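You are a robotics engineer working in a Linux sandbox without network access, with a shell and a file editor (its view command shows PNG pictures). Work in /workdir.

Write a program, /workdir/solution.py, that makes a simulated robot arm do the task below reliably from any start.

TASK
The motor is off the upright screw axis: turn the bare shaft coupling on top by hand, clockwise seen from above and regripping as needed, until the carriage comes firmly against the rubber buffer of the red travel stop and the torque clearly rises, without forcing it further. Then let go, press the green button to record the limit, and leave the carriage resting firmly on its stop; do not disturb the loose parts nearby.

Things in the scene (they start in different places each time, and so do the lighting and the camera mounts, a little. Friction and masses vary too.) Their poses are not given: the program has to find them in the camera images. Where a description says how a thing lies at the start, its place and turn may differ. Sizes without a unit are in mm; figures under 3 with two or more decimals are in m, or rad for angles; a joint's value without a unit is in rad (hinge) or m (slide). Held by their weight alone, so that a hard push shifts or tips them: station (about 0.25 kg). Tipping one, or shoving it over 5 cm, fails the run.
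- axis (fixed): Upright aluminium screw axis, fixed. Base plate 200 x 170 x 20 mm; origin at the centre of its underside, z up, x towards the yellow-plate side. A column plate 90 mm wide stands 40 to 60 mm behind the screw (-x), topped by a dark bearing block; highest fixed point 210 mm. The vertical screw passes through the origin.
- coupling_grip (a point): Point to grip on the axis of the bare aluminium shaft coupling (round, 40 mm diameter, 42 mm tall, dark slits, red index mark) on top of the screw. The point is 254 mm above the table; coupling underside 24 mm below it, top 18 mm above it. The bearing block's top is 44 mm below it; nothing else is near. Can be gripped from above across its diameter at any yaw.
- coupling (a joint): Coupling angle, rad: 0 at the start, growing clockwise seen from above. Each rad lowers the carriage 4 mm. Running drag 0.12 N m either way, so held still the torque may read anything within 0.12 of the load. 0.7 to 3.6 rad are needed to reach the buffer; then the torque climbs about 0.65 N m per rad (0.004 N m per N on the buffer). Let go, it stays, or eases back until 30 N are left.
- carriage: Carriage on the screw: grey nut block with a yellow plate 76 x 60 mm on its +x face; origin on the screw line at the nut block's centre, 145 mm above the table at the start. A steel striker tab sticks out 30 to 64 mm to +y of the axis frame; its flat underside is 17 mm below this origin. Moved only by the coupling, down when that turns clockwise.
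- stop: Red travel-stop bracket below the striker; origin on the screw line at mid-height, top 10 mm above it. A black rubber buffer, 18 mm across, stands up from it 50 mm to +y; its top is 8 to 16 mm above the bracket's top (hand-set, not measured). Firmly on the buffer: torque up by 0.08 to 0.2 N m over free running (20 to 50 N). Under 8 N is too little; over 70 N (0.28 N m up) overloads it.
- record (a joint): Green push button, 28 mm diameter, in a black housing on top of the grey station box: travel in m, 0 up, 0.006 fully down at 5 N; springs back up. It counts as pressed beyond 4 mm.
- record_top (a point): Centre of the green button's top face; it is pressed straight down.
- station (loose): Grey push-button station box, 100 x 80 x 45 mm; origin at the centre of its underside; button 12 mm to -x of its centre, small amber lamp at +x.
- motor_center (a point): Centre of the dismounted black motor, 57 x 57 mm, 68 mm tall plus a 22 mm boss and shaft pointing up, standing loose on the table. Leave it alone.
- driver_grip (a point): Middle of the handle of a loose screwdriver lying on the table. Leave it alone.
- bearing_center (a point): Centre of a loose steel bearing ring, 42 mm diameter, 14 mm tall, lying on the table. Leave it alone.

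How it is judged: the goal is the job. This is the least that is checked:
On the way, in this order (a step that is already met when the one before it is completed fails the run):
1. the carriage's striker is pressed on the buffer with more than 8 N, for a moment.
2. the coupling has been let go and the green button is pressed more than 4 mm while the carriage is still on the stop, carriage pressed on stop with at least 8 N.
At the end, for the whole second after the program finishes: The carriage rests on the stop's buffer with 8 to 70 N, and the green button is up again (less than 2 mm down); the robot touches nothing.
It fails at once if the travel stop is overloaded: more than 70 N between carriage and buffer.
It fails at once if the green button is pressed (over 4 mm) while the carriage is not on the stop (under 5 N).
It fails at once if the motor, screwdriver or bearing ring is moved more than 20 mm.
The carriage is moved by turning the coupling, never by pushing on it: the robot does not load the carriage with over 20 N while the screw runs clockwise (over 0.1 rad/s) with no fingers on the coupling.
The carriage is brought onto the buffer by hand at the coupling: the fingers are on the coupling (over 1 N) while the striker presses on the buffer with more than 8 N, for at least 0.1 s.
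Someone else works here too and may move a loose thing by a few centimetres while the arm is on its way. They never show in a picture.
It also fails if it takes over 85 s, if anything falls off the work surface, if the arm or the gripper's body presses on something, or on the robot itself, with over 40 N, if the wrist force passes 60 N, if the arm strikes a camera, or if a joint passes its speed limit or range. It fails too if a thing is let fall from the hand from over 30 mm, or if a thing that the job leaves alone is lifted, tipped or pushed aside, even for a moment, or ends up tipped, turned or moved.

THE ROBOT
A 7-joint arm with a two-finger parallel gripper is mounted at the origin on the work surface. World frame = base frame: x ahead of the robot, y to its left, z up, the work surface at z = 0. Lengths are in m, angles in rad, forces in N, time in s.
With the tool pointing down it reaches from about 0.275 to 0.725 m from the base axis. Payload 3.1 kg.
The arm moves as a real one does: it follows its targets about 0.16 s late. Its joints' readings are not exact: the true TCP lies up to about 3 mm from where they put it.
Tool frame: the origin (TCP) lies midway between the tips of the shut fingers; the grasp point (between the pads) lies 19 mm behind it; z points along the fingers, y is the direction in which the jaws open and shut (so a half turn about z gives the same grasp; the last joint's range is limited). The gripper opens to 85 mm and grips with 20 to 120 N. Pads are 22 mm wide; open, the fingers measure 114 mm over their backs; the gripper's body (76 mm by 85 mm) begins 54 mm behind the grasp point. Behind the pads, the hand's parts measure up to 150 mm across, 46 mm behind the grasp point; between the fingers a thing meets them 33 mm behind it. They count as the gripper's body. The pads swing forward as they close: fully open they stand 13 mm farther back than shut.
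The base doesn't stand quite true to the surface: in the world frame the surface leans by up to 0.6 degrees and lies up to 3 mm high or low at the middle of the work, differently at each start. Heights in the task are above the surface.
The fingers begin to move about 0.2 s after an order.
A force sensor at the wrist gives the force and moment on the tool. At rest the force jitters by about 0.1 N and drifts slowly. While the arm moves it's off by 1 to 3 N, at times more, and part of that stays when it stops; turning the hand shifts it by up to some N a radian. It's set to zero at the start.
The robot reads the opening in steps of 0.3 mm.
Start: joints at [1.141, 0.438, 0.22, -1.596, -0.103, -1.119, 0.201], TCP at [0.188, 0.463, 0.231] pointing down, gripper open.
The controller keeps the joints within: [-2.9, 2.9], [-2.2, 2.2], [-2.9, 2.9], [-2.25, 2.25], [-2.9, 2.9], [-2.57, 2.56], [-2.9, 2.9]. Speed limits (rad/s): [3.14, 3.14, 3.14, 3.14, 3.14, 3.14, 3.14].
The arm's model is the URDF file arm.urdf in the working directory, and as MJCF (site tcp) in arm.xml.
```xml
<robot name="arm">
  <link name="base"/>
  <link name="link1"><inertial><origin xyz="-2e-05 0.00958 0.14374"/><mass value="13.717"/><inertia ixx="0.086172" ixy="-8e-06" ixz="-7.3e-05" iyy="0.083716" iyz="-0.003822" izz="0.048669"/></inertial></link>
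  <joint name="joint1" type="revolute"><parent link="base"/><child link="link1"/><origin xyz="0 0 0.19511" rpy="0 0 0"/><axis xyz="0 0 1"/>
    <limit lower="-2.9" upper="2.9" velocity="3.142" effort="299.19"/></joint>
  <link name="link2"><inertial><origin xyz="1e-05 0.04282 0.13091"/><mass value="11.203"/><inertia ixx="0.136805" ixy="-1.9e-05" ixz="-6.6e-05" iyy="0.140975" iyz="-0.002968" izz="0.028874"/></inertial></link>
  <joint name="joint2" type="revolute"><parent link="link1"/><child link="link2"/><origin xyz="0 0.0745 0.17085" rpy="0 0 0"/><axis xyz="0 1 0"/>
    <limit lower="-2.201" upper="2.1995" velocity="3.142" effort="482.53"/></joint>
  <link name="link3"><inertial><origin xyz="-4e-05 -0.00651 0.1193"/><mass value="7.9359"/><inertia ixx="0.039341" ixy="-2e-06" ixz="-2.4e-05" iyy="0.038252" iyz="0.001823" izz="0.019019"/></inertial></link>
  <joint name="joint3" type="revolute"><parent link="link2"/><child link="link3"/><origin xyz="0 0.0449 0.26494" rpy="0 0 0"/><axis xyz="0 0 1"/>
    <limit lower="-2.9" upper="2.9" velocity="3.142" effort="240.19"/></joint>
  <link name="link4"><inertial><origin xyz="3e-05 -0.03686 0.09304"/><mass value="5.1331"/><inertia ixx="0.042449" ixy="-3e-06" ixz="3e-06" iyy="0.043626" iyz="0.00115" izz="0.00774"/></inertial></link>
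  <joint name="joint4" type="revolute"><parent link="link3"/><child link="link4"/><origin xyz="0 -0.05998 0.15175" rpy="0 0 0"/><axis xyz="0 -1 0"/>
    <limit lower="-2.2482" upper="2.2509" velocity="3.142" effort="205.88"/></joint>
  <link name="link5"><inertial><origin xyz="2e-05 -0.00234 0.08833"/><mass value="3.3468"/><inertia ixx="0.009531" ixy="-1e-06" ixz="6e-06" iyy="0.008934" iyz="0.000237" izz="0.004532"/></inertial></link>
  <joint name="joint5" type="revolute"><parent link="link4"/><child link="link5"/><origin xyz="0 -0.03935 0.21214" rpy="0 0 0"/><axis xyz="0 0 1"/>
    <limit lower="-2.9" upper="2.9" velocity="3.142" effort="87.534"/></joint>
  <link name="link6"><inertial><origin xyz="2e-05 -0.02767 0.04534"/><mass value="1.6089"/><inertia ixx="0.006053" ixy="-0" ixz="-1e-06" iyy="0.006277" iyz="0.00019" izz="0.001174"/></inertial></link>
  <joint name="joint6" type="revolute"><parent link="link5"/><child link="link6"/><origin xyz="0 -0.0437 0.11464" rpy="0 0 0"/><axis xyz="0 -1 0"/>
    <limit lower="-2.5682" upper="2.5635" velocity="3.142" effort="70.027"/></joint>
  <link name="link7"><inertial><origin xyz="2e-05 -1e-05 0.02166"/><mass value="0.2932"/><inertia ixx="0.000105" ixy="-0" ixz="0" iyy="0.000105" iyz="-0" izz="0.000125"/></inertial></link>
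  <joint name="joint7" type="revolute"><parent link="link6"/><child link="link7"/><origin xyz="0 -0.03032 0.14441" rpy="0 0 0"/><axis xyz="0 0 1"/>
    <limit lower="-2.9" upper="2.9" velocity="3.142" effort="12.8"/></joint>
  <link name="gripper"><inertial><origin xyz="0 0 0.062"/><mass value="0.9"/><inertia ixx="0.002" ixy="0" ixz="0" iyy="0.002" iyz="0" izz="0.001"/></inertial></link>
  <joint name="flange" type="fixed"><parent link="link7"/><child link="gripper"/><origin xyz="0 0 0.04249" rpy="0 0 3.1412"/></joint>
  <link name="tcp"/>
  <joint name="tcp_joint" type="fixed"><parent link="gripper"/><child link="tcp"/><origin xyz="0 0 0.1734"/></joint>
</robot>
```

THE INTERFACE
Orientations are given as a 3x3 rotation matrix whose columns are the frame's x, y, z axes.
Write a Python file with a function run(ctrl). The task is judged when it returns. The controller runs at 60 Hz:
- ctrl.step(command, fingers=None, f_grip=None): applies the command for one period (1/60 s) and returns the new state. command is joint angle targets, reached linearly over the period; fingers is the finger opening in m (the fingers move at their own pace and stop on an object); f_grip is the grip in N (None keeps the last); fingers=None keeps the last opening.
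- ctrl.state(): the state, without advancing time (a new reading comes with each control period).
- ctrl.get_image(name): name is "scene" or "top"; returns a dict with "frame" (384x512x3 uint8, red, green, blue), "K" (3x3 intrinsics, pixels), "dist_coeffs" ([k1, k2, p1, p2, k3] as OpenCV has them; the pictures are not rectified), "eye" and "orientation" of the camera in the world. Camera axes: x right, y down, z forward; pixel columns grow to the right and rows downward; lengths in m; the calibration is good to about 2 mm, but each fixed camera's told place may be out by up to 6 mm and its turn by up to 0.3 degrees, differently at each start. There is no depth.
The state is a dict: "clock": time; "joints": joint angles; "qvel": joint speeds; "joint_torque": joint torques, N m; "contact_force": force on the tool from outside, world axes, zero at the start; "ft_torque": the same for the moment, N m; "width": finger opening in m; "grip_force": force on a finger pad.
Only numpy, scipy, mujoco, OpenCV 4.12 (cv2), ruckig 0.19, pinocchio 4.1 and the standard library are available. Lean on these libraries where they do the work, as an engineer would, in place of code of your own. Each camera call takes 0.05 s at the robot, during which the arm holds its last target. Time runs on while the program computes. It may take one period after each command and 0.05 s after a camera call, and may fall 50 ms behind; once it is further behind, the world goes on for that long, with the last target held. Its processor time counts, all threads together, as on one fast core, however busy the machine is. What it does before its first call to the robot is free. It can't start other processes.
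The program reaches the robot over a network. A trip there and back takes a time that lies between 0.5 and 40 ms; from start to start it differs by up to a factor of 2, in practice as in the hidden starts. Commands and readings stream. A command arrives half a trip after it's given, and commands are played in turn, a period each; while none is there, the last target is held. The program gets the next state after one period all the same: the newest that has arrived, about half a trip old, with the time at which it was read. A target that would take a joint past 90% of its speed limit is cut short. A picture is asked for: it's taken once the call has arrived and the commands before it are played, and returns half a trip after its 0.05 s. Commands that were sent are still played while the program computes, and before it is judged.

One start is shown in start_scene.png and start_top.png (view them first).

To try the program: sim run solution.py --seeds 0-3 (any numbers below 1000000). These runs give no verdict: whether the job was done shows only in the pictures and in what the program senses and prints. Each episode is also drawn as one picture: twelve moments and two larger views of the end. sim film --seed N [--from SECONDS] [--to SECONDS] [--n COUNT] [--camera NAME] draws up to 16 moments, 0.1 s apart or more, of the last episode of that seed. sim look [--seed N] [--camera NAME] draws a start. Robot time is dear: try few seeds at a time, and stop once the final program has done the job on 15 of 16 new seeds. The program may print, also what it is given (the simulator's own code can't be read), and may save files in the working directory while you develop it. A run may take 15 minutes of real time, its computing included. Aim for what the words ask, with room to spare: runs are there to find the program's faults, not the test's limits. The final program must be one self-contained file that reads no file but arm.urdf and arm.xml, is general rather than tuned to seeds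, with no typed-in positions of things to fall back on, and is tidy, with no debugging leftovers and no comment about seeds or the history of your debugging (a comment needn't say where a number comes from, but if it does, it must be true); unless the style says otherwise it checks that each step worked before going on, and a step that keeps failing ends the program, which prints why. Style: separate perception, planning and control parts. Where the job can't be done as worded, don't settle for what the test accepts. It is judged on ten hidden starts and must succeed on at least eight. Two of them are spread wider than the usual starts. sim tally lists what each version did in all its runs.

```bash
cd /workdir; ls -la; cat arm.xml; sim --help; nproc
```

View /workdir/start_scene.png

View /workdir/start_top.png

```text
total 508
drwxr-xr-x  3 agent agent   4096 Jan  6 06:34 .
drwxr-xr-x 23 root  root    4096 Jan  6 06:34 ..
-rw-r--r--  1 agent agent   3505 Jan  1  1970 arm.urdf
-rw-r--r--  1 agent agent   2438 Jan  1  1970 arm.xml
drwxr-xr-x  2 agent agent   4096 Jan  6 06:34 pics
-rw-r--r--  1 agent agent 251171 Jan  1  1970 start_scene.png
-rw-r--r--  1 agent agent 242070 Jan  1  1970 start_top.png
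<mujoco model="arm">
  <compiler angle="radian" eulerseq="XYZ"/>
  <worldbody>
    <body name="link1" pos="0 0 0.19511" euler="0 0 0">
      <joint name="joint1" axis="0 0 1" range="-2.9 2.9" armature="8.4"/>
      <inertial pos="-2e-05 0.00958 0.14374" mass="13.717" fullinertia="0.086172 0.083716 0.048669 -8e-06 -7.3e-05 -0.003822"/>
      <body name="link2" pos="0 0.0745 0.17085" euler="0 0 0">
        <joint name="joint2" axis="0 1 0" range="-2.201 2.1995" armature="14.5"/>
        <inertial pos="1e-05 0.04282 0.13091" mass="11.203" fullinertia="0.136805 0.140975 0.028874 -1.9e-05 -6.6e-05 -0.002968"/>
        <body name="link3" pos="0 0.0449 0.26494" euler="0 0 0">
          <joint name="joint3" axis="0 0 1" range="-2.9 2.9" armature="4.78"/>
          <inertial pos="-4e-05 -0.00651 0.1193" mass="7.9359" fullinertia="0.039341 0.038252 0.019019 -2e-06 -2.4e-05 0.001823"/>
          <body name="link4" pos="0 -0.05998 0.15175" euler="0 0 0">
            <joint name="joint4" axis="0 -1 0" range="-2.2482 2.2509" armature="4.61"/>
            <inertial pos="3e-05 -0.03686 0.09304" mass="5.1331" fullinertia="0.042449 0.043626 0.00774 -3e-06 3e-06 0.00115"/>
            <body name="link5" pos="0 -0.03935 0.21214" euler="0 0 0">
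              <joint name="joint5" axis="0 0 1" range="-2.9 2.9" armature="0.95"/>
              <inertial pos="2e-05 -0.00234 0.08833" mass="3.3468" fullinertia="0.009531 0.008934 0.004532 -1e-06 6e-06 0.000237"/>
              <body name="link6" pos="0 -0.0437 0.11464" euler="0 0 0">
                <joint name="joint6" axis="0 -1 0" range="-2.5682 2.5635" armature="0.617"/>
                <inertial pos="2e-05 -0.02767 0.04534" mass="1.6089" fullinertia="0.006053 0.006277 0.001174 -0 -1e-06 0.00019"/>
                <body name="link7" pos="0 -0.03032 0.14441" euler="0 0 0">
                  <joint name="joint7" axis="0 0 1" range="-2.9 2.9" armature="0.0614"/>
                  <inertial pos="2e-05 -1e-05 0.02166" mass="0.2932" fullinertia="0.000105 0.000105 0.000125 -0 0 -0"/>
                  <body name="gripper" pos="0 0 0.04249" euler="0 0 3.1412">
                    <inertial pos="0 0 0.062" mass="0.9" diaginertia="0.002 0.002 0.001"/>
                    <site name="tcp" pos="0 0 0.1734"/>
                  </body>
                </body>
              </body>
            </body>
          </body>
        </body>
      </body>
    </body>
  </worldbody>
</mujoco>usage: sim [-h] {run,look,film,tally} ...

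positional arguments:
  {run,look,film,tally}

options:
  -h, --help            show this help message and exit
4
```

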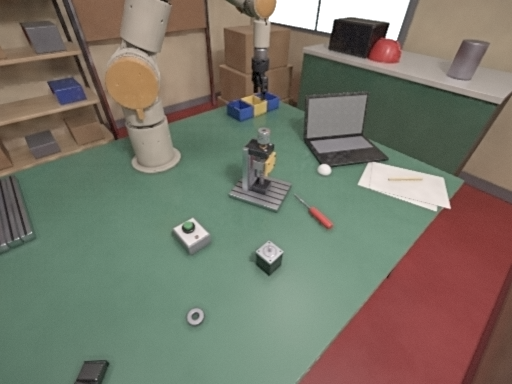

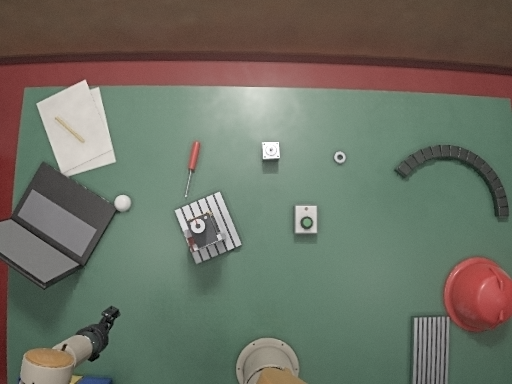

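```bash
cd /workdir; sim run --help; sim look --help; sim film --help; sim tally; for s in 1 2 3; do sim look --seed $s; done; ls pics; python3 -c "import cv2,mujoco,ruckig,pinocchio;print('ok')"
```

```text
usage: sim run [-h] [--seeds SEEDS] [--film] program

positional arguments:
  program

options:
  -h, --help     show this help message and exit
  --seeds SEEDS
  --film
usage: sim look [-h] [--seed SEED] [--camera CAMERA]

options:
  -h, --help       show this help message and exit
  --seed SEED
  --camera CAMERA
usage: sim film [-h] [--seed SEED] [--from START] [--to STOP] [--n N]
                [--camera CAMERA]

options:
  -h, --help       show this help message and exit
  --seed SEED
  --from START
  --to STOP
  --n N
  --camera CAMERA
no runs yet
picture: /workdir/pics/look_1.png
picture: /workdir/pics/look_2.png
picture: /workdir/pics/look_3.png
look_1.png
look_2.png
look_3.png
ok
```

View /workdir/pics/look_1.png

View /workdir/pics/look_2.png

View /workdir/pics/look_3.png

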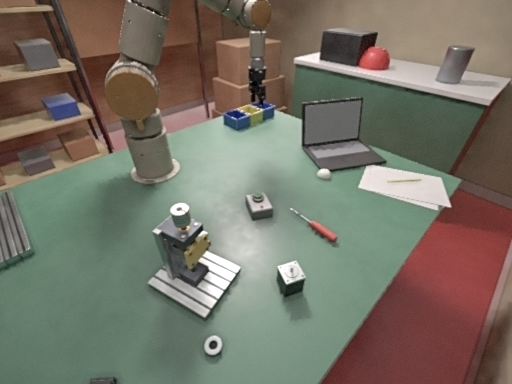

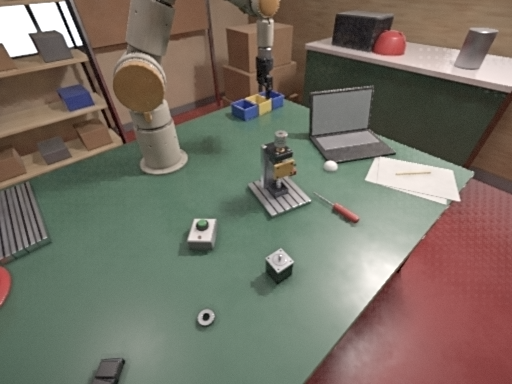

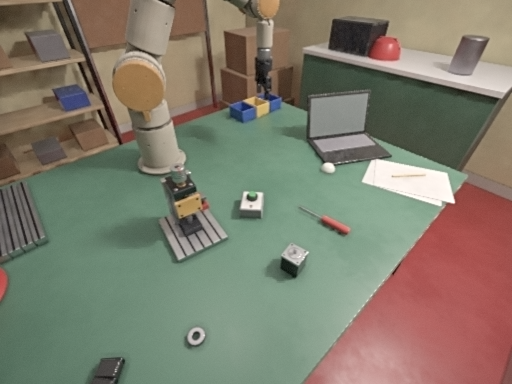

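```bash
cd /workdir; mkdir -p data; cat > cap.py <<'E'
import pickle,glob,numpy as np
def run(ctrl):
    d={'s':ctrl.state()}
    for n in('top','scene'):
        d[n]=[ctrl.get_image(n) for _ in range(3)]
    q=np.array(d['s']['joints'])
    d['log']=[ctrl.step(q) for _ in range(30)]
    k=len(glob.glob('/workdir/data/cap_*.pkl'))
    import time,hashlib
    h=hashlib.md5(d['top'][0]['frame'].tobytes()).hexdigest()[:6]
    pickle.dump(d,open(f'/workdir/data/cap_{h}.pkl','wb'))
    print(h)
    for n in('top','scene'): print({k:np.round(v,4).tolist() for k,v in d[n][0].items() if k!='frame'})
    print(d['log'][-1])
E
time sim run cap.py --seeds 0-11; ls data
```

```text
seed 0: ran (2.33 s)
  peaks (forces smoothed over 0.04 s; joint_speed as a share of its limit): {'wrist_N': 0.23, 'joint_speed': 0.0}
  printed:
    c56a4f
    {'K': [[371.1387, 0.0, 250.391], [0.0, 371.1387, 191.5776], [0.0, 0.0, 1.0]], 'dist_coeffs': [-0.1183, 0.0, 0.0, 0.0, 0.0], 'eye': [0.479, 0.0574, 1.3013], 'orientation': [[-0.0073, -0.9957, 0.0922], [-1.0, 0.0076, 0.0028], [-0.0035, -0.0922, -0.9957]]}
    {'K': [[258.045, 0.0, 254.9359], [0.0, 258.045, 191.655], [0.0, 0.0, 1.0]], 'dist_coeffs': [-0.0081, 0.0, 0.0, 0.0, 0.0], 'eye': [1.0272, -0.3429, 0.6962], 'orientation': [[0.6717, 0.4892, -0.5563], [0.7408, -0.4372, 0.51], [0.0063, -0.7546, -0.6561]]}
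    {'clock': 1.0, 'joints': array([ 1.14130808,  0.43792076,  0.22054697, -1.59570964, -0.10171515,
           -1.11937673,  0.20129122]), 'qvel': array([-0.00035527,  0.00158456,  0.00050067, -0.00176082, -0.00098271,
           -0.00141652, -0.00097133]), 'joint_torque': array([ 4.71351983e-01, -8.77766513e+01, -1.24210715e+00,  2.94562404e+01,
           -9.01346056e-01, -1.25000354e-02,  8.07880041e-03]), 'contact_force': array([ 0.16828512, -0.17799309, -0.09121177]), 'ft_torque': array([-0.00466238, -0.01250656, -0.00017336]), 'grip_force': 0.0, 'width': 0.085248}
seed 1: ran (2.28 s)
  peaks (forces smoothed over 0.04 s; joint_speed as a share of its limit): {'wrist_N': 0.29, 'joint_speed': 0.0}
  printed:
    67046e
    {'K': [[371.1387, 0.0, 250.391], [0.0, 371.1387, 191.5776], [0.0, 0.0, 1.0]], 'dist_coeffs': [-0.1183, 0.0, 0.0, 0.0, 0.0], 'eye': [0.4722, 0.076, 1.3205], 'orientation': [[-0.0201, -0.9954, 0.0937], [-0.9998, 0.0202, 0.0002], [-0.002, -0.0937, -0.9956]]}
    {'K': [[258.045, 0.0, 254.9359], [0.0, 258.045, 191.655], [0.0, 0.0, 1.0]], 'dist_coeffs': [-0.0081, 0.0, 0.0, 0.0, 0.0], 'eye': [1.0353, -0.36, 0.6538], 'orientation': [[0.6924, 0.4458, -0.5674], [0.7216, -0.4259, 0.5459], [0.0017, -0.7874, -0.6165]]}
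    {'clock': 0.95, 'joints': array([ 1.14141226,  0.44517542,  0.22058639, -1.59532185, -0.10170296,
           -1.11939128,  0.20130163]), 'qvel': array([ 0.00223215, -0.00100184, -0.00182714,  0.00132719,  0.00131035,
           -0.00041274, -0.00120542]), 'joint_torque': array([ 1.42446781e-01, -3.81446772e+01, -1.52504031e+00,  2.63969865e+01,
           -1.10370307e+00, -5.16889760e-02, -9.64098432e-03]), 'contact_force': array([ 0.11754648, -0.00637184, -0.02682157]), 'ft_torque': array([-0.01046092, -0.0034228 ,  0.0116416 ]), 'grip_force': 0.0, 'width': 0.085248}
seed 2: ran (2.31 s)
  peaks (forces smoothed over 0.04 s; joint_speed as a share of its limit): {'wrist_N': 0.3, 'joint_speed': 0.0}
  printed:
    1f64b2
    {'K': [[371.1387, 0.0, 250.391], [0.0, 371.1387, 191.5776], [0.0, 0.0, 1.0]], 'dist_coeffs': [-0.1183, 0.0, 0.0, 0.0, 0.0], 'eye': [0.4703, 0.083, 1.3244], 'orientation': [[0.0145, -0.995, 0.0992], [-0.9997, -0.0164, -0.0177], [0.0192, -0.0989, -0.9949]]}
    {'K': [[258.045, 0.0, 254.9359], [0.0, 258.045, 191.655], [0.0, 0.0, 1.0]], 'dist_coeffs': [-0.0081, 0.0, 0.0, 0.0, 0.0], 'eye': [1.0452, -0.3376, 0.679], 'orientation': [[0.6617, 0.4854, -0.5714], [0.7497, -0.4401, 0.4943], [-0.0115, -0.7554, -0.6551]]}
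    {'clock': 0.975, 'joints': array([ 1.14128361,  0.44525961,  0.22055758, -1.59532601, -0.10173256,
           -1.11936208,  0.20130594]), 'qvel': array([-3.43145651e-03, -2.94661720e-03, -8.55514839e-04,  5.52951275e-05,
           -4.83663083e-04,  2.85266045e-03,  1.55298708e-03]), 'joint_torque': array([ 7.20233399e-01, -3.85792738e+01, -1.55728480e+00,  2.63305957e+01,
           -1.10002080e+00,  2.01391974e-02, -7.28278008e-03]), 'contact_force': array([ 0.17975641, -0.10923148,  0.11856769]), 'ft_torque': array([-0.00394386,  0.00326894, -0.00290701]), 'grip_force': 0.0, 'width': 0.085248}
seed 3: ran (2.33 s)
  peaks (forces smoothed over 0.04 s; joint_speed as a share of its limit): {'wrist_N': 0.25, 'joint_speed': 0.0}
  printed:
    a47a27
    {'K': [[371.1387, 0.0, 250.391], [0.0, 371.1387, 191.5776], [0.0, 0.0, 1.0]], 'dist_coeffs': [-0.1183, 0.0, 0.0, 0.0, 0.0], 'eye': [0.4725, 0.0716, 1.3226], 'orientation': [[0.0235, -0.9967, 0.0771], [-0.9997, -0.0225, 0.013], [-0.0112, -0.0774, -0.9969]]}
    {'K': [[258.045, 0.0, 254.9359], [0.0, 258.045, 191.655], [0.0, 0.0, 1.0]], 'dist_coeffs': [-0.0081, 0.0, 0.0, 0.0, 0.0], 'eye': [1.0388, -0.3502, 0.684], 'orientation': [[0.6676, 0.4919, -0.5588], [0.7445, -0.4372, 0.5046], [0.0039, -0.7529, -0.6581]]}
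    {'clock': 0.9917, 'joints': array([ 1.14117574,  0.43792814,  0.22048507, -1.60165482, -0.10173299,
           -1.11936953,  0.20130474]), 'qvel': array([ 0.00174376,  0.00274707, -0.00042035, -0.00149429,  0.00040068,
            0.0017686 , -0.00041754]), 'joint_torque': array([ 1.02110586e+00, -8.78115031e+01, -1.41898745e+00,  1.21833615e+01,
           -1.00489270e+00,  7.48992726e-03, -5.13837987e-03]), 'contact_force': array([ 0.18254593, -0.46487851, -0.25264225]), 'ft_torque': array([-0.00947598, -0.00428027,  0.01107333]), 'grip_force': 0.0, 'width': 0.085248}
seed 4: ran (2.37 s)
  peaks (forces smoothed over 0.04 s; joint_speed as a share of its limit): {'wrist_N': 0.23, 'joint_speed': 0.0}
  printed:
    46856b
    {'K': [[371.1387, 0.0, 250.391], [0.0, 371.1387, 191.5776], [0.0, 0.0, 1.0]], 'dist_coeffs': [-0.1183, 0.0, 0.0, 0.0, 0.0], 'eye': [0.4701, 0.0645, 1.3268], 'orientation': [[0.0119, -0.995, 0.0992], [-0.9998, -0.0106, 0.0141], [-0.013, -0.0994, -0.995]]}
    {'K': [[258.045, 0.0, 254.9359], [0.0, 258.045, 191.655], [0.0, 0.0, 1.0]], 'dist_coeffs': [-0.0081, 0.0, 0.0, 0.0, 0.0], 'eye': [1.0472, -0.322, 0.6835], 'orientation': [[0.6575, 0.4658, -0.5922], [0.7533, -0.4217, 0.5047], [-0.0147, -0.7779, -0.6282]]}
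    {'clock': 1.025, 'joints': array([ 1.14136553,  0.43790702,  0.2205444 , -1.59572009, -0.10171207,
           -1.11941759,  0.20130091]), 'qvel': array([ 7.86656003e-04,  1.70432394e-03, -4.52800383e-05, -4.15528691e-04,
            3.68286542e-04, -1.27321996e-03,  2.74726294e-03]), 'joint_torque': array([ 2.59356130e-01, -8.68018719e+01, -1.25171308e+00,  2.96311363e+01,
           -9.08905450e-01, -5.80840106e-02, -1.29565614e-02]), 'contact_force': array([ 0.2318668 , -0.04597899,  0.03076968]), 'ft_torque': array([-0.00767675, -0.01725211,  0.00268514]), 'grip_force': 0.0, 'width': 0.085248}
seed 5: ran (2.28 s)
  peaks (forces smoothed over 0.04 s; joint_speed as a share of its limit): {'wrist_N': 0.23, 'joint_speed': 0.0}
  printed:
    013614
    {'K': [[371.1387, 0.0, 250.391], [0.0, 371.1387, 191.5776], [0.0, 0.0, 1.0]], 'dist_coeffs': [-0.1183, 0.0, 0.0, 0.0, 0.0], 'eye': [0.4714, 0.0758, 1.31], 'orientation': [[-0.0162, -0.996, 0.0874], [-0.9998, 0.0153, -0.0102], [0.0088, -0.0875, -0.9961]]}
    {'K': [[258.045, 0.0, 254.9359], [0.0, 258.045, 191.655], [0.0, 0.0, 1.0]], 'dist_coeffs': [-0.0081, 0.0, 0.0, 0.0, 0.0], 'eye': [1.0335, -0.357, 0.6771], 'orientation': [[0.6801, 0.4799, -0.5542], [0.7328, -0.4233, 0.5328], [0.0211, -0.7685, -0.6395]]}
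    {'clock': 0.95, 'joints': array([ 1.14130633,  0.43790599,  0.22056714, -1.59571118, -0.10172505,
           -1.11938074,  0.20130266]), 'qvel': array([-0.00088643, -0.00070649, -0.00302702,  0.00219422, -0.00230774,
           -0.00314038, -0.00170827]), 'joint_torque': array([ 8.54749704e-01, -8.79833237e+01, -1.29701198e+00,  2.93739881e+01,
           -8.90773872e-01, -9.95569655e-03, -1.49208744e-02]), 'contact_force': array([ 0.24217735, -0.23089287,  0.24051036]), 'ft_torque': array([-0.00781903, -0.00543033, -0.01376887]), 'grip_force': 0.0, 'width': 0.085248}
seed 6: ran (2.28 s)
  peaks (forces smoothed over 0.04 s; joint_speed as a share of its limit): {'wrist_N': 0.29, 'joint_speed': 0.0}
  printed:
    b8a43a
    {'K': [[371.1387, 0.0, 250.391], [0.0, 371.1387, 191.5776], [0.0, 0.0, 1.0]], 'dist_coeffs': [-0.1183, 0.0, 0.0, 0.0, 0.0], 'eye': [0.5077, 0.0588, 1.3161], 'orientation': [[0.0127, -0.9975, 0.0691], [-0.9999, -0.0128, 0.0], [0.0008, -0.0691, -0.9976]]}
    {'K': [[258.045, 0.0, 254.9359], [0.0, 258.045, 191.655], [0.0, 0.0, 1.0]], 'dist_coeffs': [-0.0081, 0.0, 0.0, 0.0, 0.0], 'eye': [1.0336, -0.346, 0.6869], 'orientation': [[0.6842, 0.4669, -0.5602], [0.7293, -0.4382, 0.5255], [-0.0001, -0.7681, -0.6403]]}
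    {'clock': 0.95, 'joints': array([ 1.14139935,  0.4452078 ,  0.22059438, -1.59532131, -0.10170192,
           -1.11938013,  0.20129677]), 'qvel': array([-0.00075366, -0.00141339,  0.00409238, -0.00276182, -0.0007611 ,
           -0.00109914,  0.00304528]), 'joint_torque': array([ 5.00864191e-01, -3.83670719e+01, -1.62627399e+00,  2.63803303e+01,
           -1.11581973e+00,  4.38221060e-02, -9.46011219e-04]), 'contact_force': array([ 0.14549297, -0.01269308, -0.03164113]), 'ft_torque': array([-0.00873823, -0.00591925,  0.004025  ]), 'grip_force': 0.0, 'width': 0.085248}
seed 7: ran (2.36 s)
  peaks (forces smoothed over 0.04 s; joint_speed as a share of its limit): {'wrist_N': 0.23, 'joint_speed': 0.0}
  printed:
    00388d
    {'K': [[371.1387, 0.0, 250.391], [0.0, 371.1387, 191.5776], [0.0, 0.0, 1.0]], 'dist_coeffs': [-0.1183, 0.0, 0.0, 0.0, 0.0], 'eye': [0.4519, 0.0552, 1.3045], 'orientation': [[0.0299, -0.9935, 0.1094], [-0.9993, -0.0273, 0.0248], [-0.0216, -0.1101, -0.9937]]}
    {'K': [[258.045, 0.0, 254.9359], [0.0, 258.045, 191.655], [0.0, 0.0, 1.0]], 'dist_coeffs': [-0.0081, 0.0, 0.0, 0.0, 0.0], 'eye': [1.0182, -0.3615, 0.6568], 'orientation': [[0.7024, 0.445, -0.5555], [0.7116, -0.4544, 0.5358], [-0.014, -0.7717, -0.6358]]}
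    {'clock': 1.0167, 'joints': array([ 1.14124109,  0.43792214,  0.22053936, -1.59572248, -0.10173365,
           -1.11937764,  0.20130216]), 'qvel': array([ 0.00134276,  0.00106647,  0.00064118,  0.00118002, -0.00134883,
            0.00049487, -0.00168188]), 'joint_torque': array([ 9.41222189e-01, -8.80084020e+01, -1.25339631e+00,  2.94158482e+01,
           -8.93040413e-01, -9.97081363e-02, -3.49558452e-03]), 'contact_force': array([0.40688052, 0.35184671, 0.00081668]), 'ft_torque': array([ 0.00594573, -0.00818977, -0.0098638 ]), 'grip_force': 0.0, 'width': 0.085248}
seed 8: ran (2.37 s)
  peaks (forces smoothed over 0.04 s; joint_speed as a share of its limit): {'wrist_N': 0.23, 'joint_speed': 0.0}
  printed:
    964ce0
    {'K': [[371.1387, 0.0, 250.391], [0.0, 371.1387, 191.5776], [0.0, 0.0, 1.0]], 'dist_coeffs': [-0.1183, 0.0, 0.0, 0.0, 0.0], 'eye': [0.4978, 0.0848, 1.3156], 'orientation': [[0.0231, -0.9971, 0.0719], [-0.9994, -0.025, -0.0256], [0.0273, -0.0713, -0.9971]]}
    {'K': [[258.045, 0.0, 254.9359], [0.0, 258.045, 191.655], [0.0, 0.0, 1.0]], 'dist_coeffs': [-0.0081, 0.0, 0.0, 0.0, 0.0], 'eye': [1.0626, -0.3392, 0.6549], 'orientation': [[0.6408, 0.4603, -0.6144], [0.7676, -0.3996, 0.5012], [-0.0148, -0.7928, -0.6094]]}
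    {'clock': 1.025, 'joints': array([ 1.14134209,  0.4379074 ,  0.22054161, -1.59570743, -0.10171178,
           -1.11940737,  0.20130012]), 'qvel': array([-0.0049372 ,  0.00093143,  0.00051767,  0.00260226, -0.00275755,
           -0.00122492,  0.00273498]), 'joint_torque': array([ 3.65811346e-01, -8.69986763e+01, -1.31247703e+00,  2.96087783e+01,
           -8.92632105e-01,  5.44960830e-02, -2.25222438e-03]), 'contact_force': array([ 0.40037966, -0.11061212, -0.06733852]), 'ft_torque': array([-0.00422258, -0.00857733, -0.00217732]), 'grip_force': 0.0, 'width': 0.085248}
seed 9: ran (2.29 s)
  peaks (forces smoothed over 0.04 s; joint_speed as a share of its limit): {'wrist_N': 0.23, 'joint_speed': 0.0}
  printed:
    6cdf02
    {'K': [[371.1387, 0.0, 250.391], [0.0, 371.1387, 191.5776], [0.0, 0.0, 1.0]], 'dist_coeffs': [-0.1183, 0.0, 0.0, 0.0, 0.0], 'eye': [0.4805, 0.0793, 1.3243], 'orientation': [[-0.0271, -0.9951, 0.095], [-0.9996, 0.0264, -0.0084], [0.0058, -0.0952, -0.9954]]}
    {'K': [[258.045, 0.0, 254.9359], [0.0, 258.045, 191.655], [0.0, 0.0, 1.0]], 'dist_coeffs': [-0.0081, 0.0, 0.0, 0.0, 0.0], 'eye': [1.0391, -0.3296, 0.6662], 'orientation': [[0.6805, 0.458, -0.572], [0.7328, -0.4268, 0.53], [-0.0014, -0.7798, -0.6261]]}
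    {'clock': 0.9583, 'joints': array([ 1.14138393,  0.43789322,  0.22054293, -1.59571118, -0.10170235,
           -1.11942136,  0.20130232]), 'qvel': array([-3.02523518e-03, -9.73291437e-04, -1.28784947e-03, -2.88280905e-05,
            3.06623510e-03,  8.22629645e-04,  1.84795010e-03]), 'joint_torque': array([ 2.74558118e-01, -8.67821666e+01, -1.20847447e+00,  2.97129237e+01,
           -9.15272907e-01, -4.29732174e-02,  2.33520434e-03]), 'contact_force': array([-0.02938667, -0.26586547, -0.15339215]), 'ft_torque': array([-0.00618153, -0.0114644 , -0.00511072]), 'grip_force': 0.0, 'width': 0.085248}
seed 10: ran (2.27 s)
  peaks (forces smoothed over 0.04 s; joint_speed as a share of its limit): {'wrist_N': 0.29, 'joint_speed': 0.0}
  printed:
    4e667a
    {'K': [[371.1387, 0.0, 250.391], [0.0, 371.1387, 191.5776], [0.0, 0.0, 1.0]], 'dist_coeffs': [-0.1183, 0.0, 0.0, 0.0, 0.0], 'eye': [0.5071, 0.0605, 1.332], 'orientation': [[0.0244, -0.9986, 0.0462], [-0.9997, -0.0245, -0.0024], [0.0035, -0.0461, -0.9989]]}
    {'K': [[258.045, 0.0, 254.9359], [0.0, 258.045, 191.655], [0.0, 0.0, 1.0]], 'dist_coeffs': [-0.0081, 0.0, 0.0, 0.0, 0.0], 'eye': [1.0348, -0.3367, 0.6769], 'orientation': [[0.6929, 0.4745, -0.5429], [0.721, -0.4538, 0.5236], [0.0021, -0.7542, -0.6566]]}
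    {'clock': 0.9417, 'joints': array([ 1.14139193,  0.44521476,  0.22059158, -1.59532604, -0.10170732,
           -1.11937272,  0.20129349]), 'qvel': array([-0.00021047, -0.00030444,  0.00043723, -0.00054818, -0.00021011,
            0.00168321,  0.0001108 ]), 'joint_torque': array([ 5.80856689e-01, -3.82307181e+01, -1.53945514e+00,  2.63849524e+01,
           -1.08528840e+00, -8.41756649e-02, -2.05043676e-02]), 'contact_force': array([-0.02389114, -0.17838627, -0.00399467]), 'ft_torque': array([-0.00128708, -0.01195673,  0.00174897]), 'grip_force': 0.0, 'width': 0.085248}
seed 11: ran (2.28 s)
  peaks (forces smoothed over 0.04 s; joint_speed as a share of its limit): {'wrist_N': 0.23, 'joint_speed': 0.0}
  printed:
    06cc60
    {'K': [[371.1387, 0.0, 250.391], [0.0, 371.1387, 191.5776], [0.0, 0.0, 1.0]], 'dist_coeffs': [-0.1183, 0.0, 0.0, 0.0, 0.0], 'eye': [0.463, 0.0715, 1.3272], 'orientation': [[-0.006, -0.9951, 0.0984], [-0.9999, 0.007, 0.0101], [-0.0107, -0.0983, -0.9951]]}
    {'K': [[258.045, 0.0, 254.9359], [0.0, 258.045, 191.655], [0.0, 0.0, 1.0]], 'dist_coeffs': [-0.0081, 0.0, 0.0, 0.0, 0.0], 'eye': [1.0191, -0.3203, 0.6812], 'orientation': [[0.6513, 0.4997, -0.5711], [0.7589, -0.4296, 0.4895], [-0.0007, -0.7522, -0.659]]}
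    {'clock': 0.95, 'joints': array([ 1.14125791,  0.43791217,  0.22049453, -1.60167661, -0.10173125,
           -1.11939984,  0.20130293]), 'qvel': array([ 0.00087301, -0.00015298, -0.00510955,  0.00227712,  0.00023566,
           -0.00195353, -0.00049547]), 'joint_torque': array([ 8.07432905e-01, -8.72820651e+01, -1.43755169e+00,  1.21261277e+01,
           -1.04157222e+00, -5.19204437e-02,  1.26112725e-02]), 'contact_force': array([ 0.20191258, -0.3118506 ,  0.18819286]), 'ft_torque': array([ 0.00382459, -0.01328902, -0.00026806]), 'grip_force': 0.0, 'width': 0.085248}
seed 0 drawn, picture: /workdir/pics/film_12_0.png
seed 1 drawn, picture: /workdir/pics/film_12_1.png
seed 2 drawn, picture: /workdir/pics/film_12_2.png
seed 3 drawn, picture: /workdir/pics/film_12_3.png
seed 4 drawn, picture: /workdir/pics/film_12_4.png
seed 5 drawn, picture: /workdir/pics/film_12_5.png
seed 6 drawn, picture: /workdir/pics/film_12_6.png
seed 7 drawn, picture: /workdir/pics/film_12_7.png
seed 8 drawn, picture: /workdir/pics/film_12_8.png
seed 9 drawn, picture: /workdir/pics/film_12_9.png
seed 10 drawn, picture: /workdir/pics/film_12_10.png
seed 11 drawn, picture: /workdir/pics/film_12_11.png
12 run
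cap_00388d.pkl
cap_013614.pkl
cap_06cc60.pkl
cap_1f64b2.pkl
cap_46856b.pkl
cap_4e667a.pkl
cap_67046e.pkl
cap_6cdf02.pkl
cap_964ce0.pkl
cap_a47a27.pkl
cap_b8a43a.pkl
cap_c56a4f.pkl

real	0m21.585s
user	0m0.045s
sys	0m0.000s
```

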